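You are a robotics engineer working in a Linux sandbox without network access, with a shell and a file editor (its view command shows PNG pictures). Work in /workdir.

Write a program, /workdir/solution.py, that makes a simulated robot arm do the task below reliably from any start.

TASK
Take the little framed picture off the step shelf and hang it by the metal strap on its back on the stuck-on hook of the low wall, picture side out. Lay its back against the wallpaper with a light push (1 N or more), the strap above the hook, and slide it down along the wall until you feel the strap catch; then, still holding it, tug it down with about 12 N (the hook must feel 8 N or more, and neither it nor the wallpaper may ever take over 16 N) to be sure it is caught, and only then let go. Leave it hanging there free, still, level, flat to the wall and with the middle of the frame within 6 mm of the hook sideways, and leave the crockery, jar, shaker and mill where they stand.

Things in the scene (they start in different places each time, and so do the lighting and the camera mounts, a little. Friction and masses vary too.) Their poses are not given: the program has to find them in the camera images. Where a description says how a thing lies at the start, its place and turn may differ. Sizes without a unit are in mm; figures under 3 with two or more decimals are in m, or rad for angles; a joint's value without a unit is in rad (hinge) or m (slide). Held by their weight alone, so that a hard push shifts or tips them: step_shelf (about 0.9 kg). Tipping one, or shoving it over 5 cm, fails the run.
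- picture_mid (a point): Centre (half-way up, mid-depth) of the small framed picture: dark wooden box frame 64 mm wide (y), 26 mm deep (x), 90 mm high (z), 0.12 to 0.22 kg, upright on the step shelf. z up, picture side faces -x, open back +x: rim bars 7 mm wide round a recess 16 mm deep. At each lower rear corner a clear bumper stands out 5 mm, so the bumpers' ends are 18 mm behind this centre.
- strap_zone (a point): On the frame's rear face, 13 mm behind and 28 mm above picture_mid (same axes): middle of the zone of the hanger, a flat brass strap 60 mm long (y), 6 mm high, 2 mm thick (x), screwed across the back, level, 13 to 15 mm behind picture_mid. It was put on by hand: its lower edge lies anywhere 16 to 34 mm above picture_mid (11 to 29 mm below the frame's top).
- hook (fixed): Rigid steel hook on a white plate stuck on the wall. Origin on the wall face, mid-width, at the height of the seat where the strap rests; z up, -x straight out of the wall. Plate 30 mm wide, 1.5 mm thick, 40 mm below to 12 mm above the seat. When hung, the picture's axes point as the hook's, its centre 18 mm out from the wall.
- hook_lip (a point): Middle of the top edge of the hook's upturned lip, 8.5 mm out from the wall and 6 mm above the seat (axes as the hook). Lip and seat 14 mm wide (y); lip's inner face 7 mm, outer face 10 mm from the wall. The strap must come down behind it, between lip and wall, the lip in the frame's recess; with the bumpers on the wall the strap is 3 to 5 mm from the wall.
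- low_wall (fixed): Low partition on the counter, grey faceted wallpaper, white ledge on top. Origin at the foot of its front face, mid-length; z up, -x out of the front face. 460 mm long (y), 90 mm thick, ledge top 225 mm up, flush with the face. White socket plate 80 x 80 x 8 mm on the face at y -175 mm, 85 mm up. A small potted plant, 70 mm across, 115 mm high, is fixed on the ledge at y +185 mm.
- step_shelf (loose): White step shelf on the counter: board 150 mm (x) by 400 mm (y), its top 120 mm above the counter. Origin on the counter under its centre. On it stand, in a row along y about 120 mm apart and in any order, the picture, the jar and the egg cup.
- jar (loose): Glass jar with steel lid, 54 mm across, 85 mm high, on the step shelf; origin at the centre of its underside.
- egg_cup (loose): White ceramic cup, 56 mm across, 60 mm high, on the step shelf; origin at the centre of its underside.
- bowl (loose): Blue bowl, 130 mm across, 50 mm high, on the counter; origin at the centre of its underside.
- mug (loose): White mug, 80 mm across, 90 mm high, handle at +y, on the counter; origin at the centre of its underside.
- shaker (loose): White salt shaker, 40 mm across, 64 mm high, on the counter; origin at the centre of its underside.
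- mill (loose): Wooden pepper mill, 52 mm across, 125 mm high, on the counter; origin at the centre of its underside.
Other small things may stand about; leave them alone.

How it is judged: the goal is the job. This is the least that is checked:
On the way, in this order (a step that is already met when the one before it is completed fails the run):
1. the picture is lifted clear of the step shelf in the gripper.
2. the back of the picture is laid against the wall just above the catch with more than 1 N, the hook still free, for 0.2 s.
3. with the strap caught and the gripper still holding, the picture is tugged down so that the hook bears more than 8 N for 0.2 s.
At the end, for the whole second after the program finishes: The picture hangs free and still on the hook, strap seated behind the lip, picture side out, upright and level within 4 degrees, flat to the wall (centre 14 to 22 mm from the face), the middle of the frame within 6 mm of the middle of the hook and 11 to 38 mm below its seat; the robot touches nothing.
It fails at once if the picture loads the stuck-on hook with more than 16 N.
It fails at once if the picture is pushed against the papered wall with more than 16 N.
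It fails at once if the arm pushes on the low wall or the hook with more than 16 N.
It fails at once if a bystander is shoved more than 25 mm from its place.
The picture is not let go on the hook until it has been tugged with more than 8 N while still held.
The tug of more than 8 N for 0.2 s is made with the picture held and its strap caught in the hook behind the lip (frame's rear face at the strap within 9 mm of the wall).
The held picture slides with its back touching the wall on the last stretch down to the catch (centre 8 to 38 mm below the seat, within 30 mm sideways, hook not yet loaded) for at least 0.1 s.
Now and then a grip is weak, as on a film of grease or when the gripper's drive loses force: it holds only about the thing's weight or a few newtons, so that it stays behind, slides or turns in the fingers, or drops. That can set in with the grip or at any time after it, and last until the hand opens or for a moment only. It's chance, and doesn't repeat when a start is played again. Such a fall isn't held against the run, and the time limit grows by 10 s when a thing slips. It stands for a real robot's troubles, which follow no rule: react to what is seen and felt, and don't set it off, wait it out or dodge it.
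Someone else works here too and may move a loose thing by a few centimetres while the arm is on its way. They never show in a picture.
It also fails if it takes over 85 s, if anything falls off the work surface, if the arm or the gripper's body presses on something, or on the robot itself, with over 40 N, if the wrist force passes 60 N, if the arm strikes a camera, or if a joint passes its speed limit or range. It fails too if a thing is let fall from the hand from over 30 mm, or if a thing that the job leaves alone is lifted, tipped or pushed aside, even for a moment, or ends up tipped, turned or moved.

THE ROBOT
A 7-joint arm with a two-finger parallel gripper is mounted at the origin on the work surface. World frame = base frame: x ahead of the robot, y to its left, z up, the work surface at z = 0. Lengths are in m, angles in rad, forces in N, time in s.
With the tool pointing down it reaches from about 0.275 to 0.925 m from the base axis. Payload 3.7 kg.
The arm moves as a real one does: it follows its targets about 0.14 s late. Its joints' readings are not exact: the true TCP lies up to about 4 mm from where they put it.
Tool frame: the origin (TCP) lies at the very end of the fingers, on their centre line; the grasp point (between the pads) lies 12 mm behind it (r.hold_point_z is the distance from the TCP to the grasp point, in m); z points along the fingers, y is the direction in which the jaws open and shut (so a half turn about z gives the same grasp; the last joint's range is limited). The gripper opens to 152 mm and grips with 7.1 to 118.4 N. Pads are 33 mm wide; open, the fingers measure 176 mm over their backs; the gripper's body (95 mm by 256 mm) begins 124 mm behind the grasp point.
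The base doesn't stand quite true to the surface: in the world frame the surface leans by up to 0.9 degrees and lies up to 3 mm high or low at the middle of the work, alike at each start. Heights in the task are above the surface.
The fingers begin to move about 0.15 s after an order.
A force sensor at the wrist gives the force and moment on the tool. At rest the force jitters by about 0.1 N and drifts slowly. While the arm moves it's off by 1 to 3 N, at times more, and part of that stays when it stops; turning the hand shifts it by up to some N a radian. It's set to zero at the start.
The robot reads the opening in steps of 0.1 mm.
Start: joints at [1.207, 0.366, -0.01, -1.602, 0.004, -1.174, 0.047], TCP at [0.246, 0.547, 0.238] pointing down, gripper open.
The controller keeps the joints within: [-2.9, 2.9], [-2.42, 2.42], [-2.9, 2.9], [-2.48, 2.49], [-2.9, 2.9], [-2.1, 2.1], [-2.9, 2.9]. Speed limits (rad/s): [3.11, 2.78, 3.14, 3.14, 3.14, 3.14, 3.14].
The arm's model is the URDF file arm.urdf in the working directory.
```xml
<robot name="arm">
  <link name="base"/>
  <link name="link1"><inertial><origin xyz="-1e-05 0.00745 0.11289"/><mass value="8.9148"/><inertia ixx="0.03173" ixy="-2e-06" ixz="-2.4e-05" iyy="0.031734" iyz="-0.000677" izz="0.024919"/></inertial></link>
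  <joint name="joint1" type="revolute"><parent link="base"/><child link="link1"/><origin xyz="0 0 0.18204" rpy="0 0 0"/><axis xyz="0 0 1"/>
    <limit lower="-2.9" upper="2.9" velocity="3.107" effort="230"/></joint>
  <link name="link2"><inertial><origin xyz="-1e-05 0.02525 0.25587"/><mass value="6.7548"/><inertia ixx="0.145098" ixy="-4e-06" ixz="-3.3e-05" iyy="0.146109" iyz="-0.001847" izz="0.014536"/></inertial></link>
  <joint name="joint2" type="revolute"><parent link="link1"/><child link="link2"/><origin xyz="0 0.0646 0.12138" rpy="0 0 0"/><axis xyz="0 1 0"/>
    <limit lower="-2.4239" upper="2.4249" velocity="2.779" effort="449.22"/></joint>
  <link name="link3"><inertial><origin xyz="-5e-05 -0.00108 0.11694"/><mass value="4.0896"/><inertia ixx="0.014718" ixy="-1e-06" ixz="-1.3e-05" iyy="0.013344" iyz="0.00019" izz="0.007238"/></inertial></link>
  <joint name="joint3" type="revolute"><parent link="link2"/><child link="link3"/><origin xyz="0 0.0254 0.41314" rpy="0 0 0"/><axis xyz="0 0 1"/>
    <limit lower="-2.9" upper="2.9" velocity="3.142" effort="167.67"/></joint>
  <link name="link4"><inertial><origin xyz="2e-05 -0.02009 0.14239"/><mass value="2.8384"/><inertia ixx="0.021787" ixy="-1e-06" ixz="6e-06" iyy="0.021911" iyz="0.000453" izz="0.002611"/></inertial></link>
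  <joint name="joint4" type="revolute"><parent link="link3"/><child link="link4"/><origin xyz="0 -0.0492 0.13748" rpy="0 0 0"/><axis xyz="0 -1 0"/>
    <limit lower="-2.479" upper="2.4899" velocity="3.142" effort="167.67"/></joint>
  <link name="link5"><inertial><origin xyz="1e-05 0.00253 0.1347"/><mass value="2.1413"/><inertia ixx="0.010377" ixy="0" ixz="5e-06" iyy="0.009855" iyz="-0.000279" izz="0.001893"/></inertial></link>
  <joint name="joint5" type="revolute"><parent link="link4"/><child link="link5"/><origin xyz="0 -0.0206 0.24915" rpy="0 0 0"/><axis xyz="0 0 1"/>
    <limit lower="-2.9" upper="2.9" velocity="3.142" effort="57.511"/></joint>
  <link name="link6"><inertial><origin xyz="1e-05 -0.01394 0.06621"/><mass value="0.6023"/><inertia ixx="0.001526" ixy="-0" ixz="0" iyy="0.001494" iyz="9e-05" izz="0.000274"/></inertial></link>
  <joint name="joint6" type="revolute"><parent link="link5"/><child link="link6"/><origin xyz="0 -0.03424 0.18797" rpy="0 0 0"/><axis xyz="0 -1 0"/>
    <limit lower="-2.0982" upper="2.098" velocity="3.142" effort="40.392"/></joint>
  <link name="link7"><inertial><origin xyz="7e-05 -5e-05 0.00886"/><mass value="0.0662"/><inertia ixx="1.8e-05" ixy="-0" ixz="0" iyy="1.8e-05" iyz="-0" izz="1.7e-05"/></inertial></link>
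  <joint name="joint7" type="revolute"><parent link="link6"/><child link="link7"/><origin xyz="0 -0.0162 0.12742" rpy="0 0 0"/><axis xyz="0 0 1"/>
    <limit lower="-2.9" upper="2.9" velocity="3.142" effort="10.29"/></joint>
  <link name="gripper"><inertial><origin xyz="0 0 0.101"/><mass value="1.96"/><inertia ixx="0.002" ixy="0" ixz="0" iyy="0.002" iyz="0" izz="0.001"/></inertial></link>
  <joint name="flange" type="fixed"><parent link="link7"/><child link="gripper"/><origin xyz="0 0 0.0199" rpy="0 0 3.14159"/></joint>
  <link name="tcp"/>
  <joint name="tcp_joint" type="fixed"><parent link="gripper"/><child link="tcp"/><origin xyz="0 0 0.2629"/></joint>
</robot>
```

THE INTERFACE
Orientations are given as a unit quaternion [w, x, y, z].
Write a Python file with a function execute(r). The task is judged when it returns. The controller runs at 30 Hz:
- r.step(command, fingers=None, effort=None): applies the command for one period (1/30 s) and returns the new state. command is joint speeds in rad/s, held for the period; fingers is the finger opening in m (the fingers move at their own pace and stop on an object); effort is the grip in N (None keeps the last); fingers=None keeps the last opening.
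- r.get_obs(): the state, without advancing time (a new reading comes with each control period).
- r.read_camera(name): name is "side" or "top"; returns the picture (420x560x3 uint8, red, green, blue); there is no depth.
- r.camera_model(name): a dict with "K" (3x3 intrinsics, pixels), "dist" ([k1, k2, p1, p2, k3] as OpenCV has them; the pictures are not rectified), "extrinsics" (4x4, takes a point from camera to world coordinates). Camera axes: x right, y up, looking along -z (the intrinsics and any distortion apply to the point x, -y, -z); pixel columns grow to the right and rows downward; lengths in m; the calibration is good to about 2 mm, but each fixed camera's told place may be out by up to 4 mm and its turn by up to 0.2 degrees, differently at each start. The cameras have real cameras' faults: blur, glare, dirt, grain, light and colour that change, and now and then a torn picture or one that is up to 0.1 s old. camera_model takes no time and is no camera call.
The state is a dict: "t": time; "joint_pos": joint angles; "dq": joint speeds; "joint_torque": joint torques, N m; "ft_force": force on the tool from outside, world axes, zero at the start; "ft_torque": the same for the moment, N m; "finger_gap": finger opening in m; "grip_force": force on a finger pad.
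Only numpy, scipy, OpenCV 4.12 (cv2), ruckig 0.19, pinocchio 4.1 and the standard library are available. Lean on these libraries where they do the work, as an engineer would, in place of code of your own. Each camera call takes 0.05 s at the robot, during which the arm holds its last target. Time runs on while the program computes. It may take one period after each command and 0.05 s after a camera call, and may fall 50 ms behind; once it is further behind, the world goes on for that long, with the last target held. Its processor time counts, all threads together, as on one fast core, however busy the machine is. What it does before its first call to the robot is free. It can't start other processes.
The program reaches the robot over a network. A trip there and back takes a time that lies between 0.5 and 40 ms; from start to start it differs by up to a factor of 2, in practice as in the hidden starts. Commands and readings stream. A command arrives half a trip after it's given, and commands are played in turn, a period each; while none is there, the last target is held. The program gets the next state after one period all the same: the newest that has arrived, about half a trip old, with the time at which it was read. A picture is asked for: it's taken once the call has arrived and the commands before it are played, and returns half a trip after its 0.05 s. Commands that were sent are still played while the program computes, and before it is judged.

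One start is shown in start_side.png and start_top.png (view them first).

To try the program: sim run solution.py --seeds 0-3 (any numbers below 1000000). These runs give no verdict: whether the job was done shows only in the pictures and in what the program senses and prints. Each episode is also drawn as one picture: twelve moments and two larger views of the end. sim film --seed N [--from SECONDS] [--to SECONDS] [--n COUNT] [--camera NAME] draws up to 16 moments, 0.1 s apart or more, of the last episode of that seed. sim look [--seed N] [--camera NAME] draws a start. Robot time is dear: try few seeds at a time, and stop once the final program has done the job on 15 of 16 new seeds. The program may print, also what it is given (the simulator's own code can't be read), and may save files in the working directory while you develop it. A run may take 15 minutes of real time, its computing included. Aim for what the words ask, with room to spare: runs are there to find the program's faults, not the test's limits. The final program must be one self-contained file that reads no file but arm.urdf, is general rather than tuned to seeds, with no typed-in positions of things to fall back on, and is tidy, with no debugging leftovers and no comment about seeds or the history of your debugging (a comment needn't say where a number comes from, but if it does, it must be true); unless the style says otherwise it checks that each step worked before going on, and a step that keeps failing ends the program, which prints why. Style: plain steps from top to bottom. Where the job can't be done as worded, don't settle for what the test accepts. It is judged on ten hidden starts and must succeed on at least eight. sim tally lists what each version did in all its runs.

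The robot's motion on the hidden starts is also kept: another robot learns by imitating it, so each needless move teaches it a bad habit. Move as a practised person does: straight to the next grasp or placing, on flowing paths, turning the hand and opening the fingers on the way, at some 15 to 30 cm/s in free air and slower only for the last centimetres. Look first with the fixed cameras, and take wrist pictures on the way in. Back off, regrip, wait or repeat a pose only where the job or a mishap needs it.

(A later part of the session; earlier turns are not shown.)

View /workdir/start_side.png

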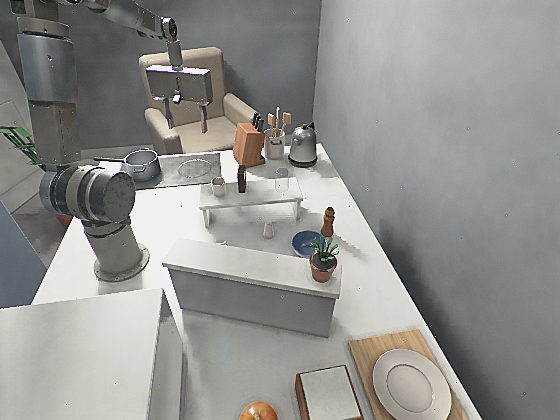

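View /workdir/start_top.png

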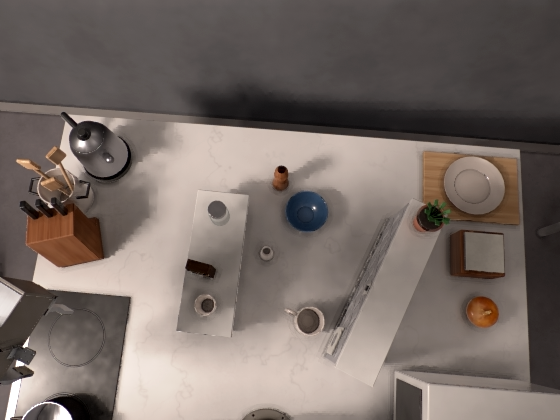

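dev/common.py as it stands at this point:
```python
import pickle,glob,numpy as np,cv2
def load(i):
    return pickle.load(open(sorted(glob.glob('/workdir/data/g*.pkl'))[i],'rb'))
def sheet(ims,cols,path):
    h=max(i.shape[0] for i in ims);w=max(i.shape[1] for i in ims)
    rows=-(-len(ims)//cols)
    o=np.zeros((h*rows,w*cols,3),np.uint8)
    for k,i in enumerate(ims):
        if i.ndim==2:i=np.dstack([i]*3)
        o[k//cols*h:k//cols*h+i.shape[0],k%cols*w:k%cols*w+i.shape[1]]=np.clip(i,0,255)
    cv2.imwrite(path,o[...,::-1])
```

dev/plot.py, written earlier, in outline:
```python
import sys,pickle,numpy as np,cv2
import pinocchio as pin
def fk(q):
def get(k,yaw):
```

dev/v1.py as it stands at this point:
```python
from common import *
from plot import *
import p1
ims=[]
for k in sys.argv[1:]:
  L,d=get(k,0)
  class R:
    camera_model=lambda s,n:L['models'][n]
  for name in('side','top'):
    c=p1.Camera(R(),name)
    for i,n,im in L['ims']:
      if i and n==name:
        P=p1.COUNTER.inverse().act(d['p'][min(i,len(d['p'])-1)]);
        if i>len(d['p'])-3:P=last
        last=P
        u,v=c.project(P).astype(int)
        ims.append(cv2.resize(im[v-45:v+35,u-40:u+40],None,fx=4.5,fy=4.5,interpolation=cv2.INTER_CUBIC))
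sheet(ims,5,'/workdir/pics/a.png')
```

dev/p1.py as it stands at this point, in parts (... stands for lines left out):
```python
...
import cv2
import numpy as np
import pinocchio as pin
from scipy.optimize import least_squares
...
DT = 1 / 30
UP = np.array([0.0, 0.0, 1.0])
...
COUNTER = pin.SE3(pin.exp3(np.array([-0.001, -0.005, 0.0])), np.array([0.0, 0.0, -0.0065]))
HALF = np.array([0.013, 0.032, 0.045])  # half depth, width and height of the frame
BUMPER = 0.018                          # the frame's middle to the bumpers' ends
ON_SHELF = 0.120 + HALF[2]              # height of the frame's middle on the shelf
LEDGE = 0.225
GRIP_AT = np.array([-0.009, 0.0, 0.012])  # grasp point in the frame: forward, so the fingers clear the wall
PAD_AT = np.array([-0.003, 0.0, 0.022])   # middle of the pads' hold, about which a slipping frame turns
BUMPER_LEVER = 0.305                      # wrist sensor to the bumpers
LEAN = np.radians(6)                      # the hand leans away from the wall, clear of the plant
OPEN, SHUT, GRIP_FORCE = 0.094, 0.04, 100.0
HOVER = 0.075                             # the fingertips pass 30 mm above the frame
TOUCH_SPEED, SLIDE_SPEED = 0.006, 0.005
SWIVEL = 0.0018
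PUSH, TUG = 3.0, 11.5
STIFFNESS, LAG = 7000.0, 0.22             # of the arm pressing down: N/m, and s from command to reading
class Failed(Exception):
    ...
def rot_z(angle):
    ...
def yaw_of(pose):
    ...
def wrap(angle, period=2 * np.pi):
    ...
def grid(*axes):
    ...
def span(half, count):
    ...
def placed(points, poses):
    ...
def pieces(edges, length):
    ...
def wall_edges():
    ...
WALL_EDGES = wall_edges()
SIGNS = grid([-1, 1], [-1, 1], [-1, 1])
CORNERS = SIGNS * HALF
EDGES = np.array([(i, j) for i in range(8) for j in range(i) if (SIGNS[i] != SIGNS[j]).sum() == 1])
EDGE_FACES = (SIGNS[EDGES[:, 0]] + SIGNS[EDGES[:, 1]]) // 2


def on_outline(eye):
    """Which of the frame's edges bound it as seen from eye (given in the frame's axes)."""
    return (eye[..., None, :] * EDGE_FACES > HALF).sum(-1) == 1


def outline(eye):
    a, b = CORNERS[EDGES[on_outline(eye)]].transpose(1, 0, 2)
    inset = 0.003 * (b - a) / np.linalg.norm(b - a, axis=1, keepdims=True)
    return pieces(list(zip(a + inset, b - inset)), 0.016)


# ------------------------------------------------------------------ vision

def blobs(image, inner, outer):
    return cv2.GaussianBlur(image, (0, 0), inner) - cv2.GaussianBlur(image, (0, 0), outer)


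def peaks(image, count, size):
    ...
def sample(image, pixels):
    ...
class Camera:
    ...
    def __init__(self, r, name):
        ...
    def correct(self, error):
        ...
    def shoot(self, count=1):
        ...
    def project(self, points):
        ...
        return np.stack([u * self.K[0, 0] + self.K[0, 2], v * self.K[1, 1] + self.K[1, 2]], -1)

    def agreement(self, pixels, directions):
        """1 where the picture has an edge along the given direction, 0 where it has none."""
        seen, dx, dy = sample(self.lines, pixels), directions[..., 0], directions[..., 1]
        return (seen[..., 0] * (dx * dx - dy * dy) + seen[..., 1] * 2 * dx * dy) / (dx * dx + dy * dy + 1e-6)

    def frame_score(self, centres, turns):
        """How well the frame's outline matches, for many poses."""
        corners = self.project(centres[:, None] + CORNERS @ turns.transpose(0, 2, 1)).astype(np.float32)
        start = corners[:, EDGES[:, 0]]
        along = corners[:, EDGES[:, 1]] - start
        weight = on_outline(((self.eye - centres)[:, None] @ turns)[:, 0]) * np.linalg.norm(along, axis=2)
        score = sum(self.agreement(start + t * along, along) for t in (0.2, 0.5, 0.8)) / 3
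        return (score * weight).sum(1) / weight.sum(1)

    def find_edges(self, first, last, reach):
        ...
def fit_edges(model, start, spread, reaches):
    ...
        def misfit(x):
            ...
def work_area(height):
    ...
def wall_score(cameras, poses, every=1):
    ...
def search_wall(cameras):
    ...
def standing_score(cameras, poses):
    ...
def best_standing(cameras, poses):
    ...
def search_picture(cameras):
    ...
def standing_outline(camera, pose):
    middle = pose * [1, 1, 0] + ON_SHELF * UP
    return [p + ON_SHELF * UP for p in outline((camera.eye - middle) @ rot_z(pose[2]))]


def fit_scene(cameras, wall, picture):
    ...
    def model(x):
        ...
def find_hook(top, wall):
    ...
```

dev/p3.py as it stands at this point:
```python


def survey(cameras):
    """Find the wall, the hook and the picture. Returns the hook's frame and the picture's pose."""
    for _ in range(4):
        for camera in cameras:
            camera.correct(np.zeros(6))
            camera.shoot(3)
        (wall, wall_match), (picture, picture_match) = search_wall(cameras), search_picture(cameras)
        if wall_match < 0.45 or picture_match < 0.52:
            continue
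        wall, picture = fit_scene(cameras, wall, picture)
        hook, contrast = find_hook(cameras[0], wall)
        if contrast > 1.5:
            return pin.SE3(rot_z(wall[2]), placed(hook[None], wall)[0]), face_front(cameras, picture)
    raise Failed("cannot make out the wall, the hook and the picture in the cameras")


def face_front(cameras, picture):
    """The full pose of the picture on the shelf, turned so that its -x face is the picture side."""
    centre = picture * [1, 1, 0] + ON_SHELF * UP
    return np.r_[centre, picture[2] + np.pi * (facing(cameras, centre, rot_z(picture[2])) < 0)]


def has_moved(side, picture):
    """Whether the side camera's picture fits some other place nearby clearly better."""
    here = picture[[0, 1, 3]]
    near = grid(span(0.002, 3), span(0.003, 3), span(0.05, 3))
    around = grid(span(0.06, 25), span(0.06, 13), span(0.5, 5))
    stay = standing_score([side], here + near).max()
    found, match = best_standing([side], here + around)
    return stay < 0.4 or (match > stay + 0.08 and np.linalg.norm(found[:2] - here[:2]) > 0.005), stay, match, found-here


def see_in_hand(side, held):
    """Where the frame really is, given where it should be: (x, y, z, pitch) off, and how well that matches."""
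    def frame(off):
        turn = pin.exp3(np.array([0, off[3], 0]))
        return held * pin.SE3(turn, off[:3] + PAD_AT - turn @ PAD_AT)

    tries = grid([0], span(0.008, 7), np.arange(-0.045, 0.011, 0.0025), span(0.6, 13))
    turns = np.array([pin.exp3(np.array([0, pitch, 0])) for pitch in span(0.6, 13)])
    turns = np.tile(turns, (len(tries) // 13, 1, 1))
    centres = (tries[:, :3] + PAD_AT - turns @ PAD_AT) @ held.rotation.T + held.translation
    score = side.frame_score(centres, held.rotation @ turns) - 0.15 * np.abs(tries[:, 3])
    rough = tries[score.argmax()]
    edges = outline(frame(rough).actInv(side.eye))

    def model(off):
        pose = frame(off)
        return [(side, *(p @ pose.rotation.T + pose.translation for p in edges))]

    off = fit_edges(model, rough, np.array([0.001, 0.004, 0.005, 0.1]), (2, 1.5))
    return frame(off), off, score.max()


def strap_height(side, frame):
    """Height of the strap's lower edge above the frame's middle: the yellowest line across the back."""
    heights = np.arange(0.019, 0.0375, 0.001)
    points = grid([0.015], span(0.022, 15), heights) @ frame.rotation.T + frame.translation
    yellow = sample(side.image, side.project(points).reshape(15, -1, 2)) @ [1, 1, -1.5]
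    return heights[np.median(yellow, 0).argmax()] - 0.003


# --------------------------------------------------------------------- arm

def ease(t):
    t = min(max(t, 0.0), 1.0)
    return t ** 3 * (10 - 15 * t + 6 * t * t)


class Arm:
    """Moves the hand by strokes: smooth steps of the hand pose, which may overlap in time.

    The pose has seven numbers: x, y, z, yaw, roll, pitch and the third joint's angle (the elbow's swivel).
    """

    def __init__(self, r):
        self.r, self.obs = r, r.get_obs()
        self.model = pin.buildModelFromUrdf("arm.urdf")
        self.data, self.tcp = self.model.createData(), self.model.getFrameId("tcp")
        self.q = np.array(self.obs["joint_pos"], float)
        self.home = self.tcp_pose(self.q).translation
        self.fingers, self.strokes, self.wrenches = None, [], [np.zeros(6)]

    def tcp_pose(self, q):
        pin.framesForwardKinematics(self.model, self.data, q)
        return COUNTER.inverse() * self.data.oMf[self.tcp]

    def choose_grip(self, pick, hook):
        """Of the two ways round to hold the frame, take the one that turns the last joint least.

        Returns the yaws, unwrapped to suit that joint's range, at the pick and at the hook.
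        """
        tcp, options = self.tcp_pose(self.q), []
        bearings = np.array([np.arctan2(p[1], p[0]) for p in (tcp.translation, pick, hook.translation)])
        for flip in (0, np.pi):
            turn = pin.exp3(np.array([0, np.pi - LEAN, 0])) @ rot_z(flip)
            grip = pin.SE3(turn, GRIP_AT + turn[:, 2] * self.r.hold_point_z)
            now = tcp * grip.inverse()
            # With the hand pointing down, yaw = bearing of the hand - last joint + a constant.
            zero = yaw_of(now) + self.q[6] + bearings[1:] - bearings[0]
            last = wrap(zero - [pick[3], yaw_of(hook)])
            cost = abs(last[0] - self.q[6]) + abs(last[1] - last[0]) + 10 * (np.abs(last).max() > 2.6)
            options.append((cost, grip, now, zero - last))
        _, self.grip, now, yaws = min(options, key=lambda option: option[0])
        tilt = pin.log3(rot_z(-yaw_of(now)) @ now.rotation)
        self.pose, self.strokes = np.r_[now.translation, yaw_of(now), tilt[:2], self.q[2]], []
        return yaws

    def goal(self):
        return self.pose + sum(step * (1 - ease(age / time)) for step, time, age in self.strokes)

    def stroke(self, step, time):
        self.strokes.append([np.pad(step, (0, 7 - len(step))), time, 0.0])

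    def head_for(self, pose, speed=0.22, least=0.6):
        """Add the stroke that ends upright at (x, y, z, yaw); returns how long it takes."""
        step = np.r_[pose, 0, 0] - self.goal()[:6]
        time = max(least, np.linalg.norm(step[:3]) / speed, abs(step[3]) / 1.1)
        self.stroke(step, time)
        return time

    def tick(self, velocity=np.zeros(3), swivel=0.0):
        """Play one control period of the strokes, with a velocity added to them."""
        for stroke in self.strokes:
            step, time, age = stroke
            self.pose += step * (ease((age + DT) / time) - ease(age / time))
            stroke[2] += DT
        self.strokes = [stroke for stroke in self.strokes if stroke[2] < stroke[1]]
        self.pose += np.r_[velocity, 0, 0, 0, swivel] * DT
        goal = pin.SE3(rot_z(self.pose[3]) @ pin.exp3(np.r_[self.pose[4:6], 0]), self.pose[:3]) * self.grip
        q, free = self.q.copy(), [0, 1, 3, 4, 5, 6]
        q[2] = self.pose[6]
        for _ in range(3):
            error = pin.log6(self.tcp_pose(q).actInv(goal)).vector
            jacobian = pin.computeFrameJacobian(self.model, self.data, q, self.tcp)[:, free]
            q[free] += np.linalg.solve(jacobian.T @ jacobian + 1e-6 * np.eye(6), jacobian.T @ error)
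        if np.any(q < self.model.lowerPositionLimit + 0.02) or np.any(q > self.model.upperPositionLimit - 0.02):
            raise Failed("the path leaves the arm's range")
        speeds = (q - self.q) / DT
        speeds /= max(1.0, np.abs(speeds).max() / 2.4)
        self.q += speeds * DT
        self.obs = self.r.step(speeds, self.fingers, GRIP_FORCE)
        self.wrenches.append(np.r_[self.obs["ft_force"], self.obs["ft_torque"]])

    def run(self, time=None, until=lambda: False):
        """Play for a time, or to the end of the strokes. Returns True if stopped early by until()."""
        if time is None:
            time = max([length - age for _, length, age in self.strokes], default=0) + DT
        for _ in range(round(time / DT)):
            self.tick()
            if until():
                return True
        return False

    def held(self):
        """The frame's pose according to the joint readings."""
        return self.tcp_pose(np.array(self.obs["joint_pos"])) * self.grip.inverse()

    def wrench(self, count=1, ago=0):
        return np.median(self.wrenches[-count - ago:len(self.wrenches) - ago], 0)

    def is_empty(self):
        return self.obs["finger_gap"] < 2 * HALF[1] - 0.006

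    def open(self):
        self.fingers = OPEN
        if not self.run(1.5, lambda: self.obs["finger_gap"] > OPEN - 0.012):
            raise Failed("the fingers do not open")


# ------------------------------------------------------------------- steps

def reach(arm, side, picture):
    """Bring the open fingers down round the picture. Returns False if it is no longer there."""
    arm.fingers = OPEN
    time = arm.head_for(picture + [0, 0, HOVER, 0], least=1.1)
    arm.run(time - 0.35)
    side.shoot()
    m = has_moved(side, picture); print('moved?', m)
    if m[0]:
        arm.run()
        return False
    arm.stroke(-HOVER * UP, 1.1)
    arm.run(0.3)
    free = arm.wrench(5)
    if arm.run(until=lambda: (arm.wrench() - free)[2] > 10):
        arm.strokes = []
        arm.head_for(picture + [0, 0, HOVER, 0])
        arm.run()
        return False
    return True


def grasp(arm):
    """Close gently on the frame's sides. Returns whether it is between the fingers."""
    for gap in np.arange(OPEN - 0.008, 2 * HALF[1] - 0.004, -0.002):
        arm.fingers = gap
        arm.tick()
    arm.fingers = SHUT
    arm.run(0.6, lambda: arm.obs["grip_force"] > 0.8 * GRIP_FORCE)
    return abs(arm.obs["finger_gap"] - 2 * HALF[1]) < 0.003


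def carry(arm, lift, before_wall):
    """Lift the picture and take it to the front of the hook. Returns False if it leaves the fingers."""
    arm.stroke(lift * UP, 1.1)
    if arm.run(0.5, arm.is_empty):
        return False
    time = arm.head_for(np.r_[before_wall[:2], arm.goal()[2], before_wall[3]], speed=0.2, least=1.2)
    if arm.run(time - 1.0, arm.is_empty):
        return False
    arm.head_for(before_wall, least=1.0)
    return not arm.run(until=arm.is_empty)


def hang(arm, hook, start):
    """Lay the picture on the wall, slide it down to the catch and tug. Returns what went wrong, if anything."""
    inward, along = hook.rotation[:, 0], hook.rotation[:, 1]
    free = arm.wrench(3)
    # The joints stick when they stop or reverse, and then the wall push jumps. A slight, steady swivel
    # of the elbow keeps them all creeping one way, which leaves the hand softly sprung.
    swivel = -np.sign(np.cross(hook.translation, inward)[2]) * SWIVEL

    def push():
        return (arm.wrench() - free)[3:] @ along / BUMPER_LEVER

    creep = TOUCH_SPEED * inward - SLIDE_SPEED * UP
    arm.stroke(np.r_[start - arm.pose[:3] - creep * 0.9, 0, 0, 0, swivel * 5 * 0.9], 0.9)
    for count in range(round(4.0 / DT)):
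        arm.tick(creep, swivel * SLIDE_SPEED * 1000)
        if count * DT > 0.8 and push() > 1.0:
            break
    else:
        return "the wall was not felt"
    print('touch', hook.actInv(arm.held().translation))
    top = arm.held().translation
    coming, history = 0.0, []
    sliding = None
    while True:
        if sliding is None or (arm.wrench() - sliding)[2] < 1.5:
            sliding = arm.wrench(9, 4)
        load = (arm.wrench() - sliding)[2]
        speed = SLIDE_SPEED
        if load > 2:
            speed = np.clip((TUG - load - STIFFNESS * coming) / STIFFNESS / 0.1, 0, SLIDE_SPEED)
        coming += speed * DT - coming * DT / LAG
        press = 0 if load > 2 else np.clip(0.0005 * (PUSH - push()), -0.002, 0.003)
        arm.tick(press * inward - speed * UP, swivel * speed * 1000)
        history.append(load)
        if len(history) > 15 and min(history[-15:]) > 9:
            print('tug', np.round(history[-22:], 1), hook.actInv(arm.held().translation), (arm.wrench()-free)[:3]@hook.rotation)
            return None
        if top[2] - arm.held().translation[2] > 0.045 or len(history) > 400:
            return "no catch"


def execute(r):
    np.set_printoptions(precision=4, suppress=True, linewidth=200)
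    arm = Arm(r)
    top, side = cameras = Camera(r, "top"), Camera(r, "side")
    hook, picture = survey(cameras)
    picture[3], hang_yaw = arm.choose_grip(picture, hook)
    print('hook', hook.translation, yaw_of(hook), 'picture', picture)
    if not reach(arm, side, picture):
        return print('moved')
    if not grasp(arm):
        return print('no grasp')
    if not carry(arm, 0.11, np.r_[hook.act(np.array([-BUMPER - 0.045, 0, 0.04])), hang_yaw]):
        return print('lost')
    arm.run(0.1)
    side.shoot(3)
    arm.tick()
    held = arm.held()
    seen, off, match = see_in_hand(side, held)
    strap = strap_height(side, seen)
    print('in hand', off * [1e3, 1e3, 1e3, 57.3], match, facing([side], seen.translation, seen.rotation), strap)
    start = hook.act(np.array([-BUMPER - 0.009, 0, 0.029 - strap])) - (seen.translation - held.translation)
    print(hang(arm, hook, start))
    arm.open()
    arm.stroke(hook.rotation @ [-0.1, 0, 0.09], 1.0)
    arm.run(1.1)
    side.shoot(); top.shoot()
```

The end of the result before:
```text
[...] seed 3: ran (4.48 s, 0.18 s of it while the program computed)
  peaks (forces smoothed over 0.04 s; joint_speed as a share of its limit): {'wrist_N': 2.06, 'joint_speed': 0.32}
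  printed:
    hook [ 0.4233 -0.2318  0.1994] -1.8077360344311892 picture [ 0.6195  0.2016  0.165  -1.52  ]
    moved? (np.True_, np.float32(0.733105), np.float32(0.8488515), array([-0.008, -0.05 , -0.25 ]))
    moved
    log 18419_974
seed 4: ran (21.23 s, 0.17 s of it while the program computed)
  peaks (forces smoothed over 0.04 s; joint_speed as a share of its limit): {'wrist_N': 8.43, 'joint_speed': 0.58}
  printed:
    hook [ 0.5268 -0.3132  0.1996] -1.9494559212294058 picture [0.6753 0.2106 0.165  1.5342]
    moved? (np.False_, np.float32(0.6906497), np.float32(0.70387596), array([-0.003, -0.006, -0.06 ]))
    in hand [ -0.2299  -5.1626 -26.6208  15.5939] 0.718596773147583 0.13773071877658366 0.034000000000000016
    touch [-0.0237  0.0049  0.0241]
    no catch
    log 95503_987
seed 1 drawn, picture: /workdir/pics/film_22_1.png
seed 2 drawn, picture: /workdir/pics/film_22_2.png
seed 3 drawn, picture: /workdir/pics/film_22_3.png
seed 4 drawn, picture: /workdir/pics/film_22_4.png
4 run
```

```bash
cd /workdir/dev; cat > v1.py <<'E'
from common import *
from plot import *
import p1
ims=[]
for k in sys.argv[1:]:
  L,d=get(k,0)
  class R:
    camera_model=lambda s,n:L['models'][n]
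  prev=None
  for i,n,im in L['ims']:
      if i and (i,n)!=prev:
        c=p1.Camera(R(),n);prev=(i,n)
        P=p1.COUNTER.inverse().act(d['p'][min(i,len(d['p'])-1)]);
        if i>len(d['p'])-3 and i>200:P=last
        last=P
        u,v=c.project(P).astype(int)
        o=cv2.resize(im[v-35:v+45,u-40:u+40],None,fx=4.5,fy=4.5,interpolation=cv2.INTER_CUBIC);cv2.putText(o,'%s %.1f'%(k,d['t'][i-1]),(3,15),0,.5,(255,0,0));ims.append(o)
sheet(ims,5,'/workdir/pics/c.png')
E
python v1.py 89260_982 85865_987 18419_974 95503_987; python plot.py 85865_987 -1.9428 3 30 a;  python plot.py 95503_987 -1.949 3 30 b
```

View /workdir/pics/c.png

View /workdir/pics/a.png

View /workdir/pics/b.png

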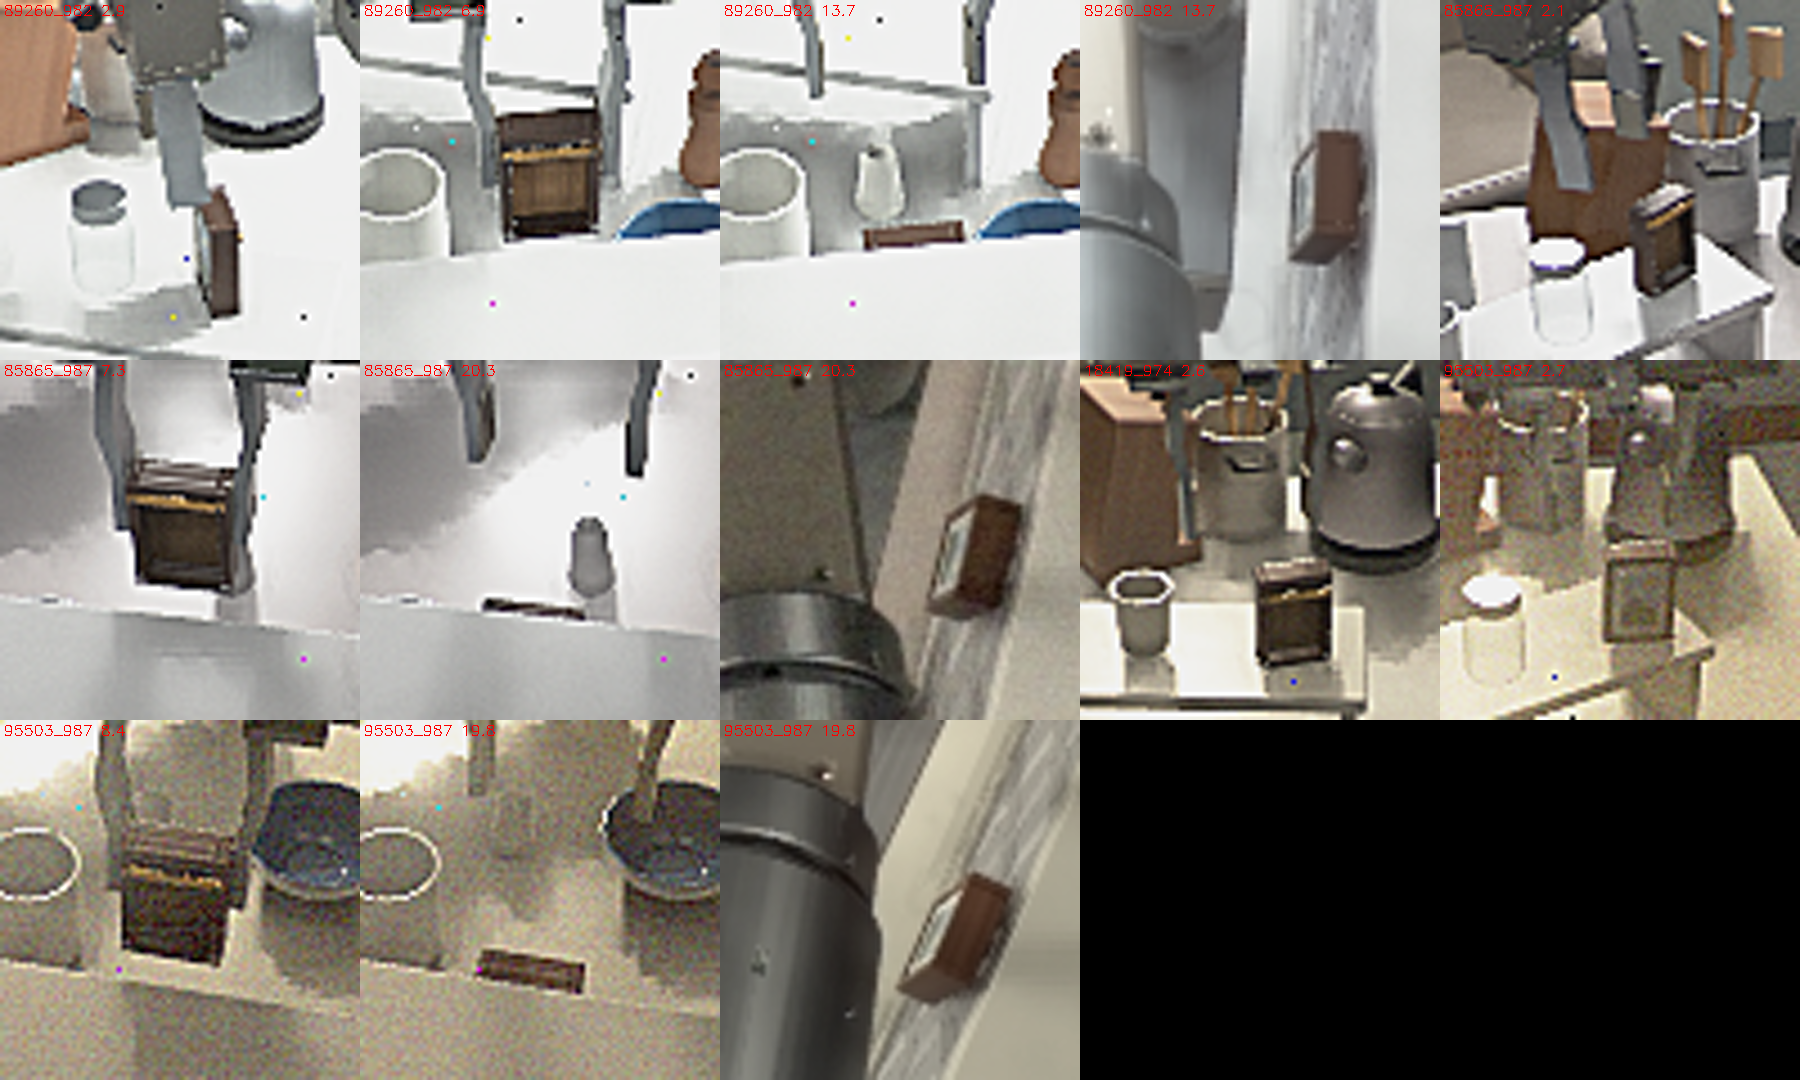

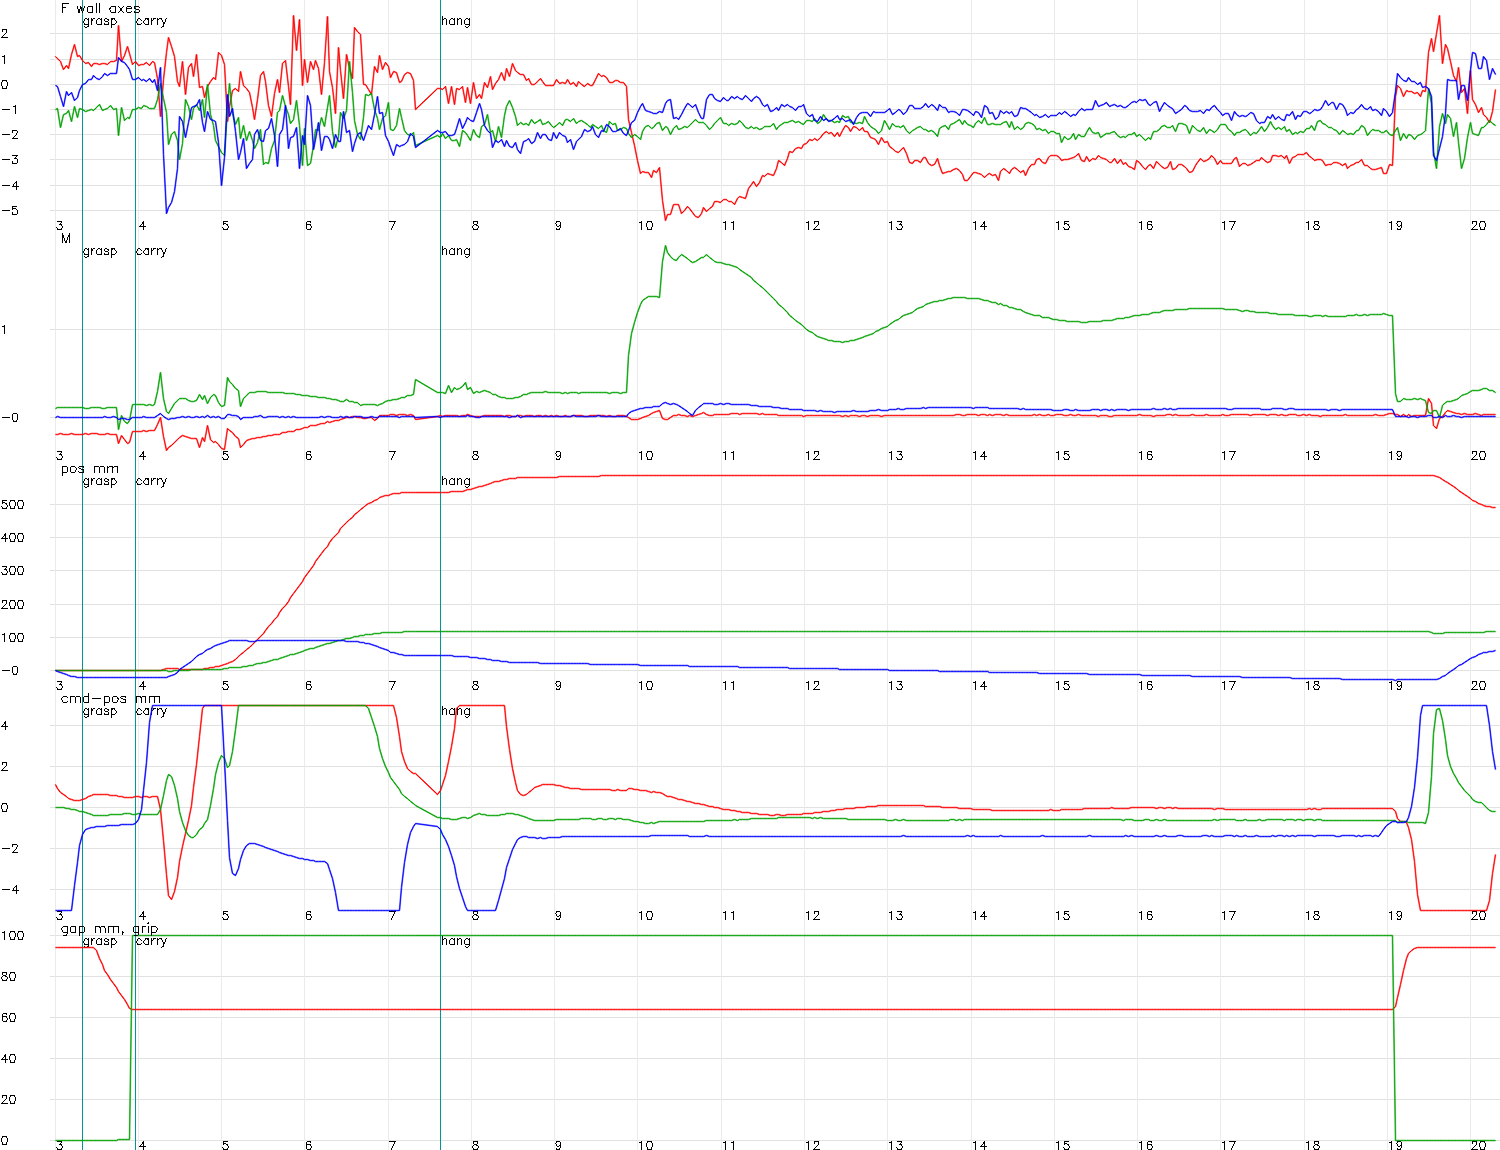

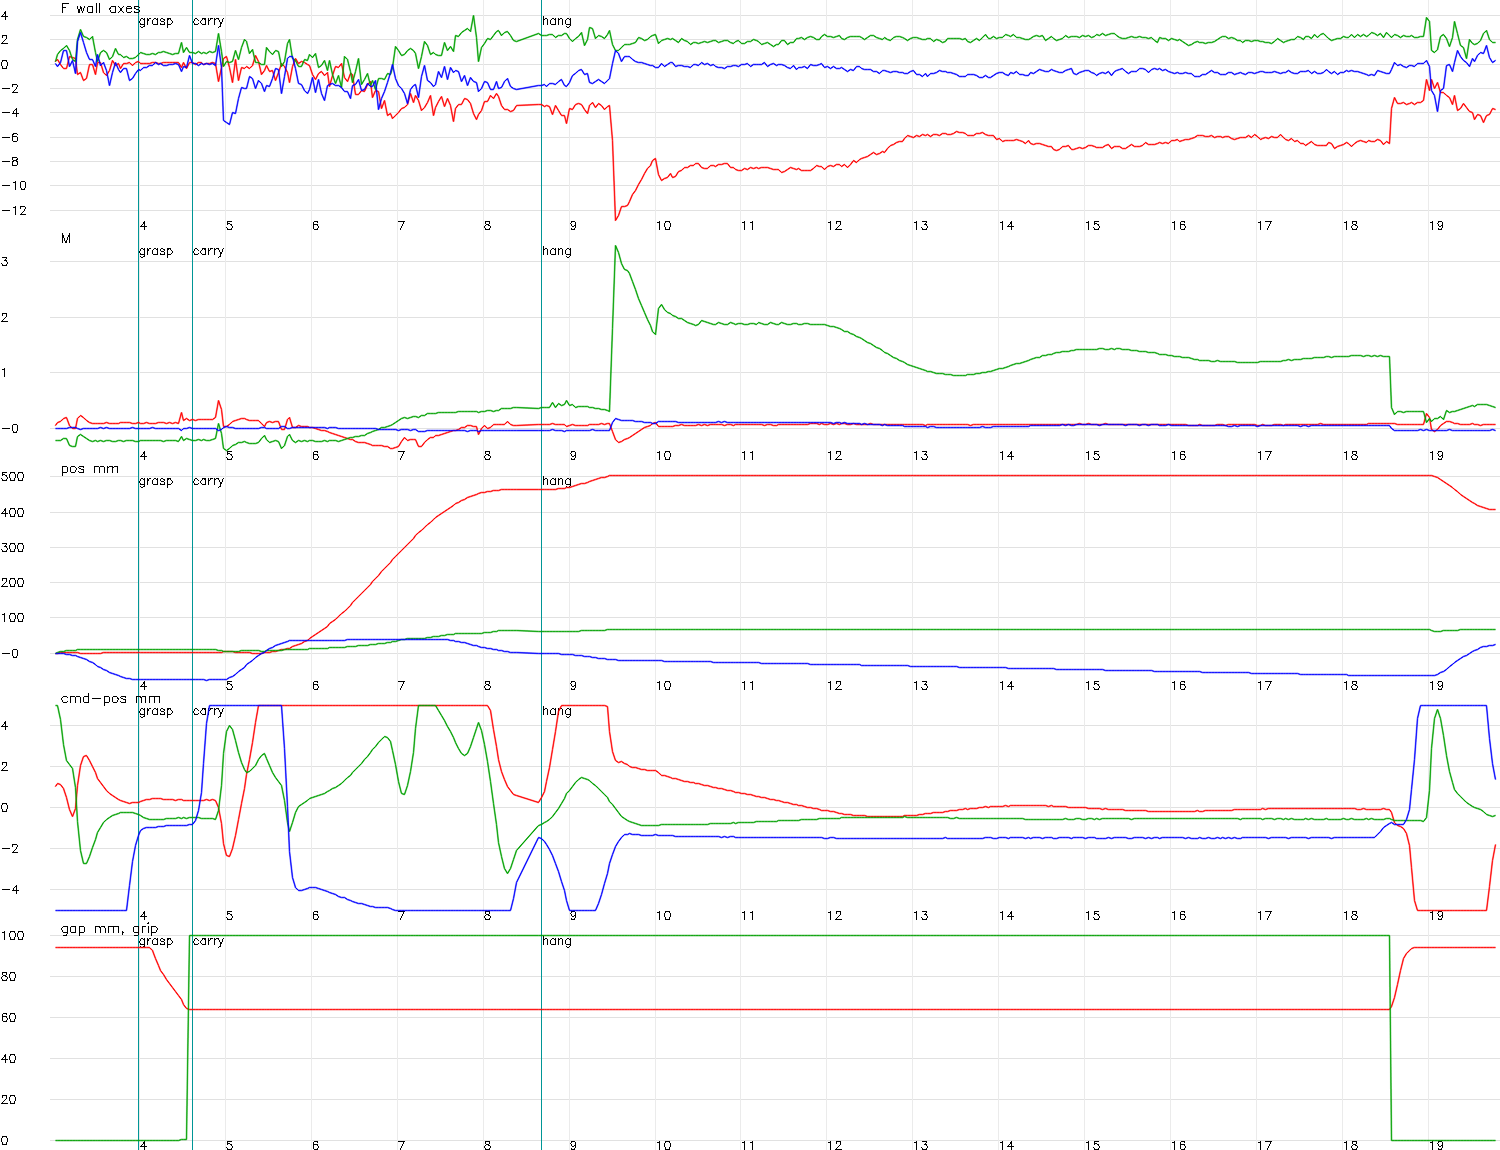

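```bash
cd /workdir/dev; python - <<'E'
s=open('p1.py').read()
a=s.index('def on_outline');b=s.index('# ------------------------------------------------------------------ vision')
s=s[:a]+'''def in_view(eye, inner):
    """The frame's edges that bound it as seen from eye (in the frame's axes), and its inner ones if asked."""
    faces = (eye[..., None, :] * EDGE_FACES > HALF).sum(-1)
    return (faces == 1) | (inner & (faces == 2) & (EDGE_FACES[:, 1] == 0))


def frame_edges(eye, inner=False):
    a, b = CORNERS[EDGES[in_view(eye, inner)]].transpose(1, 0, 2)
    inset = 0.003 * (b - a) / np.linalg.norm(b - a, axis=1, keepdims=True)
    return pieces(list(zip(a + inset, b - inset)), 0.016)


'''+s[b:]
s=s.replace('def frame_score(self, centres, turns):','def frame_score(self, centres, turns, inner=False):').replace('on_outline(((self.eye - centres)[:, None] @ turns)[:, 0])','in_view(((self.eye - centres)[:, None] @ turns)[:, 0], inner)').replace('for p in outline(','for p in frame_edges(')
open('p1.py','w').write(s)
s=open('p3.py').read()
s=s.replace('held.rotation @ turns) - 0.15 *','held.rotation @ turns, inner=True) - 0.3 *').replace('edges = outline(frame(rough).actInv(side.eye))','edges = frame_edges(frame(rough).actInv(side.eye), inner=True)')
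open('p3.py','w').write(s)
E
cat > v3.py <<'E'
from common import *
from plot import get,fk
import sys,os,glob
exec(open('/workdir/dev/p1.py').read()+open('/workdir/dev/p2.py').read()+open('/workdir/dev/p3.py').read())
os.chdir('/workdir')
np.set_printoptions(precision=2,suppress=True,linewidth=170)
ims=[]
for k in sys.argv[1:]:
  L,d=get(k,0)
  class R:
    hold_point_z=L['hold_point_z']
    camera_model=lambda s,n:L['models'][n]
    def __init__(s):s.q={n:[(i,im) for i,m,im in L['ims'] if m==n] for n in('top','side')}
    def read_camera(s,n):s.i,im=s.q[n].pop(0);return im
    get_obs=lambda s:L['log'][0]
  r=R();C=[Camera(r,n) for n in('top','side')];arm=Arm(r)
  hook,p=survey(C);arm.choose_grip(p,hook);c=C[1]
  c.shoot();c.shoot(3);arm.obs=L['log'][r.i];T=arm.held()
  def draw(c,P,A,B):
    u,v=c.project(P.translation).astype(int);s=8
    im=cv2.resize(c.image[v-25:v+25,u-25:u+25],None,fx=s,fy=s,interpolation=cv2.INTER_CUBIC).clip(0,255).astype(np.uint8)
    for a,b in zip(*[((c.project(X@P.rotation.T+P.translation)-[u-25,v-25]+.5)*s).astype(int) for X in(A,B)]):cv2.line(im,a,b,(0,255,0))
    ims.append(im)
  P,off,m=see_in_hand(c,T);print(k,hook.translation*1e3,off*[1e3,1e3,1e3,57.3],m,strap_height(c,P));draw(c,P,*frame_edges(P.actInv(c.eye),True))
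  for c in C:c.shoot()
  def pose(T,x):return T*pin.SE3(pin.exp3(np.array([0,x[3],0])),x[:3])
  T=hook*pin.SE3(np.eye(3),np.array([-.018,0,.19-hook.translation[2]-.024]));O=[frame_edges(T.actInv(C[0].eye)),pieces([((-.013,-.028,.045),(-.013,.028,.045))],.016)]
  x=fit_edges(lambda x:[(c,*[X@pose(T,x).rotation.T+pose(T,x).translation for X in o]) for c,o in zip(C,O)],np.zeros(4),np.array([.003,.01,.02,.01]),(5,3,2,1.5))
  print('  final',hook.actInv(pose(T,x).translation)*1e3,pose(T,x).translation[2]*1e3)
  for c,o in zip(C,O):draw(c,pose(T,x),*o)
sheet(ims,3,'/workdir/pics/a.png')
E
python v3.py 89260_982 85865_987 95503_987
```

View /workdir/pics/a.png

```text
89260_982 [ 560.25 -246.33  182.23] [-0.09  0.19 -7.09  5.7 ] 0.863405704498291 0.034000000000000016
  final [-18.    -1.17 -14.27] 167.96802614836875
85865_987 [ 444.72 -240.23  190.89] [-0.15  2.65  2.01  3.27] 0.747633695602417 0.034000000000000016
  final [-16.75   2.55 -34.45] 156.43539298698278
95503_987 [ 526.8  -313.23  199.64] [-0.27 -3.06 -6.68 -0.31] 0.7235549092292786 0.029000000000000015
  final [-15.4    3.44 -23.  ] 176.63810938305008
```

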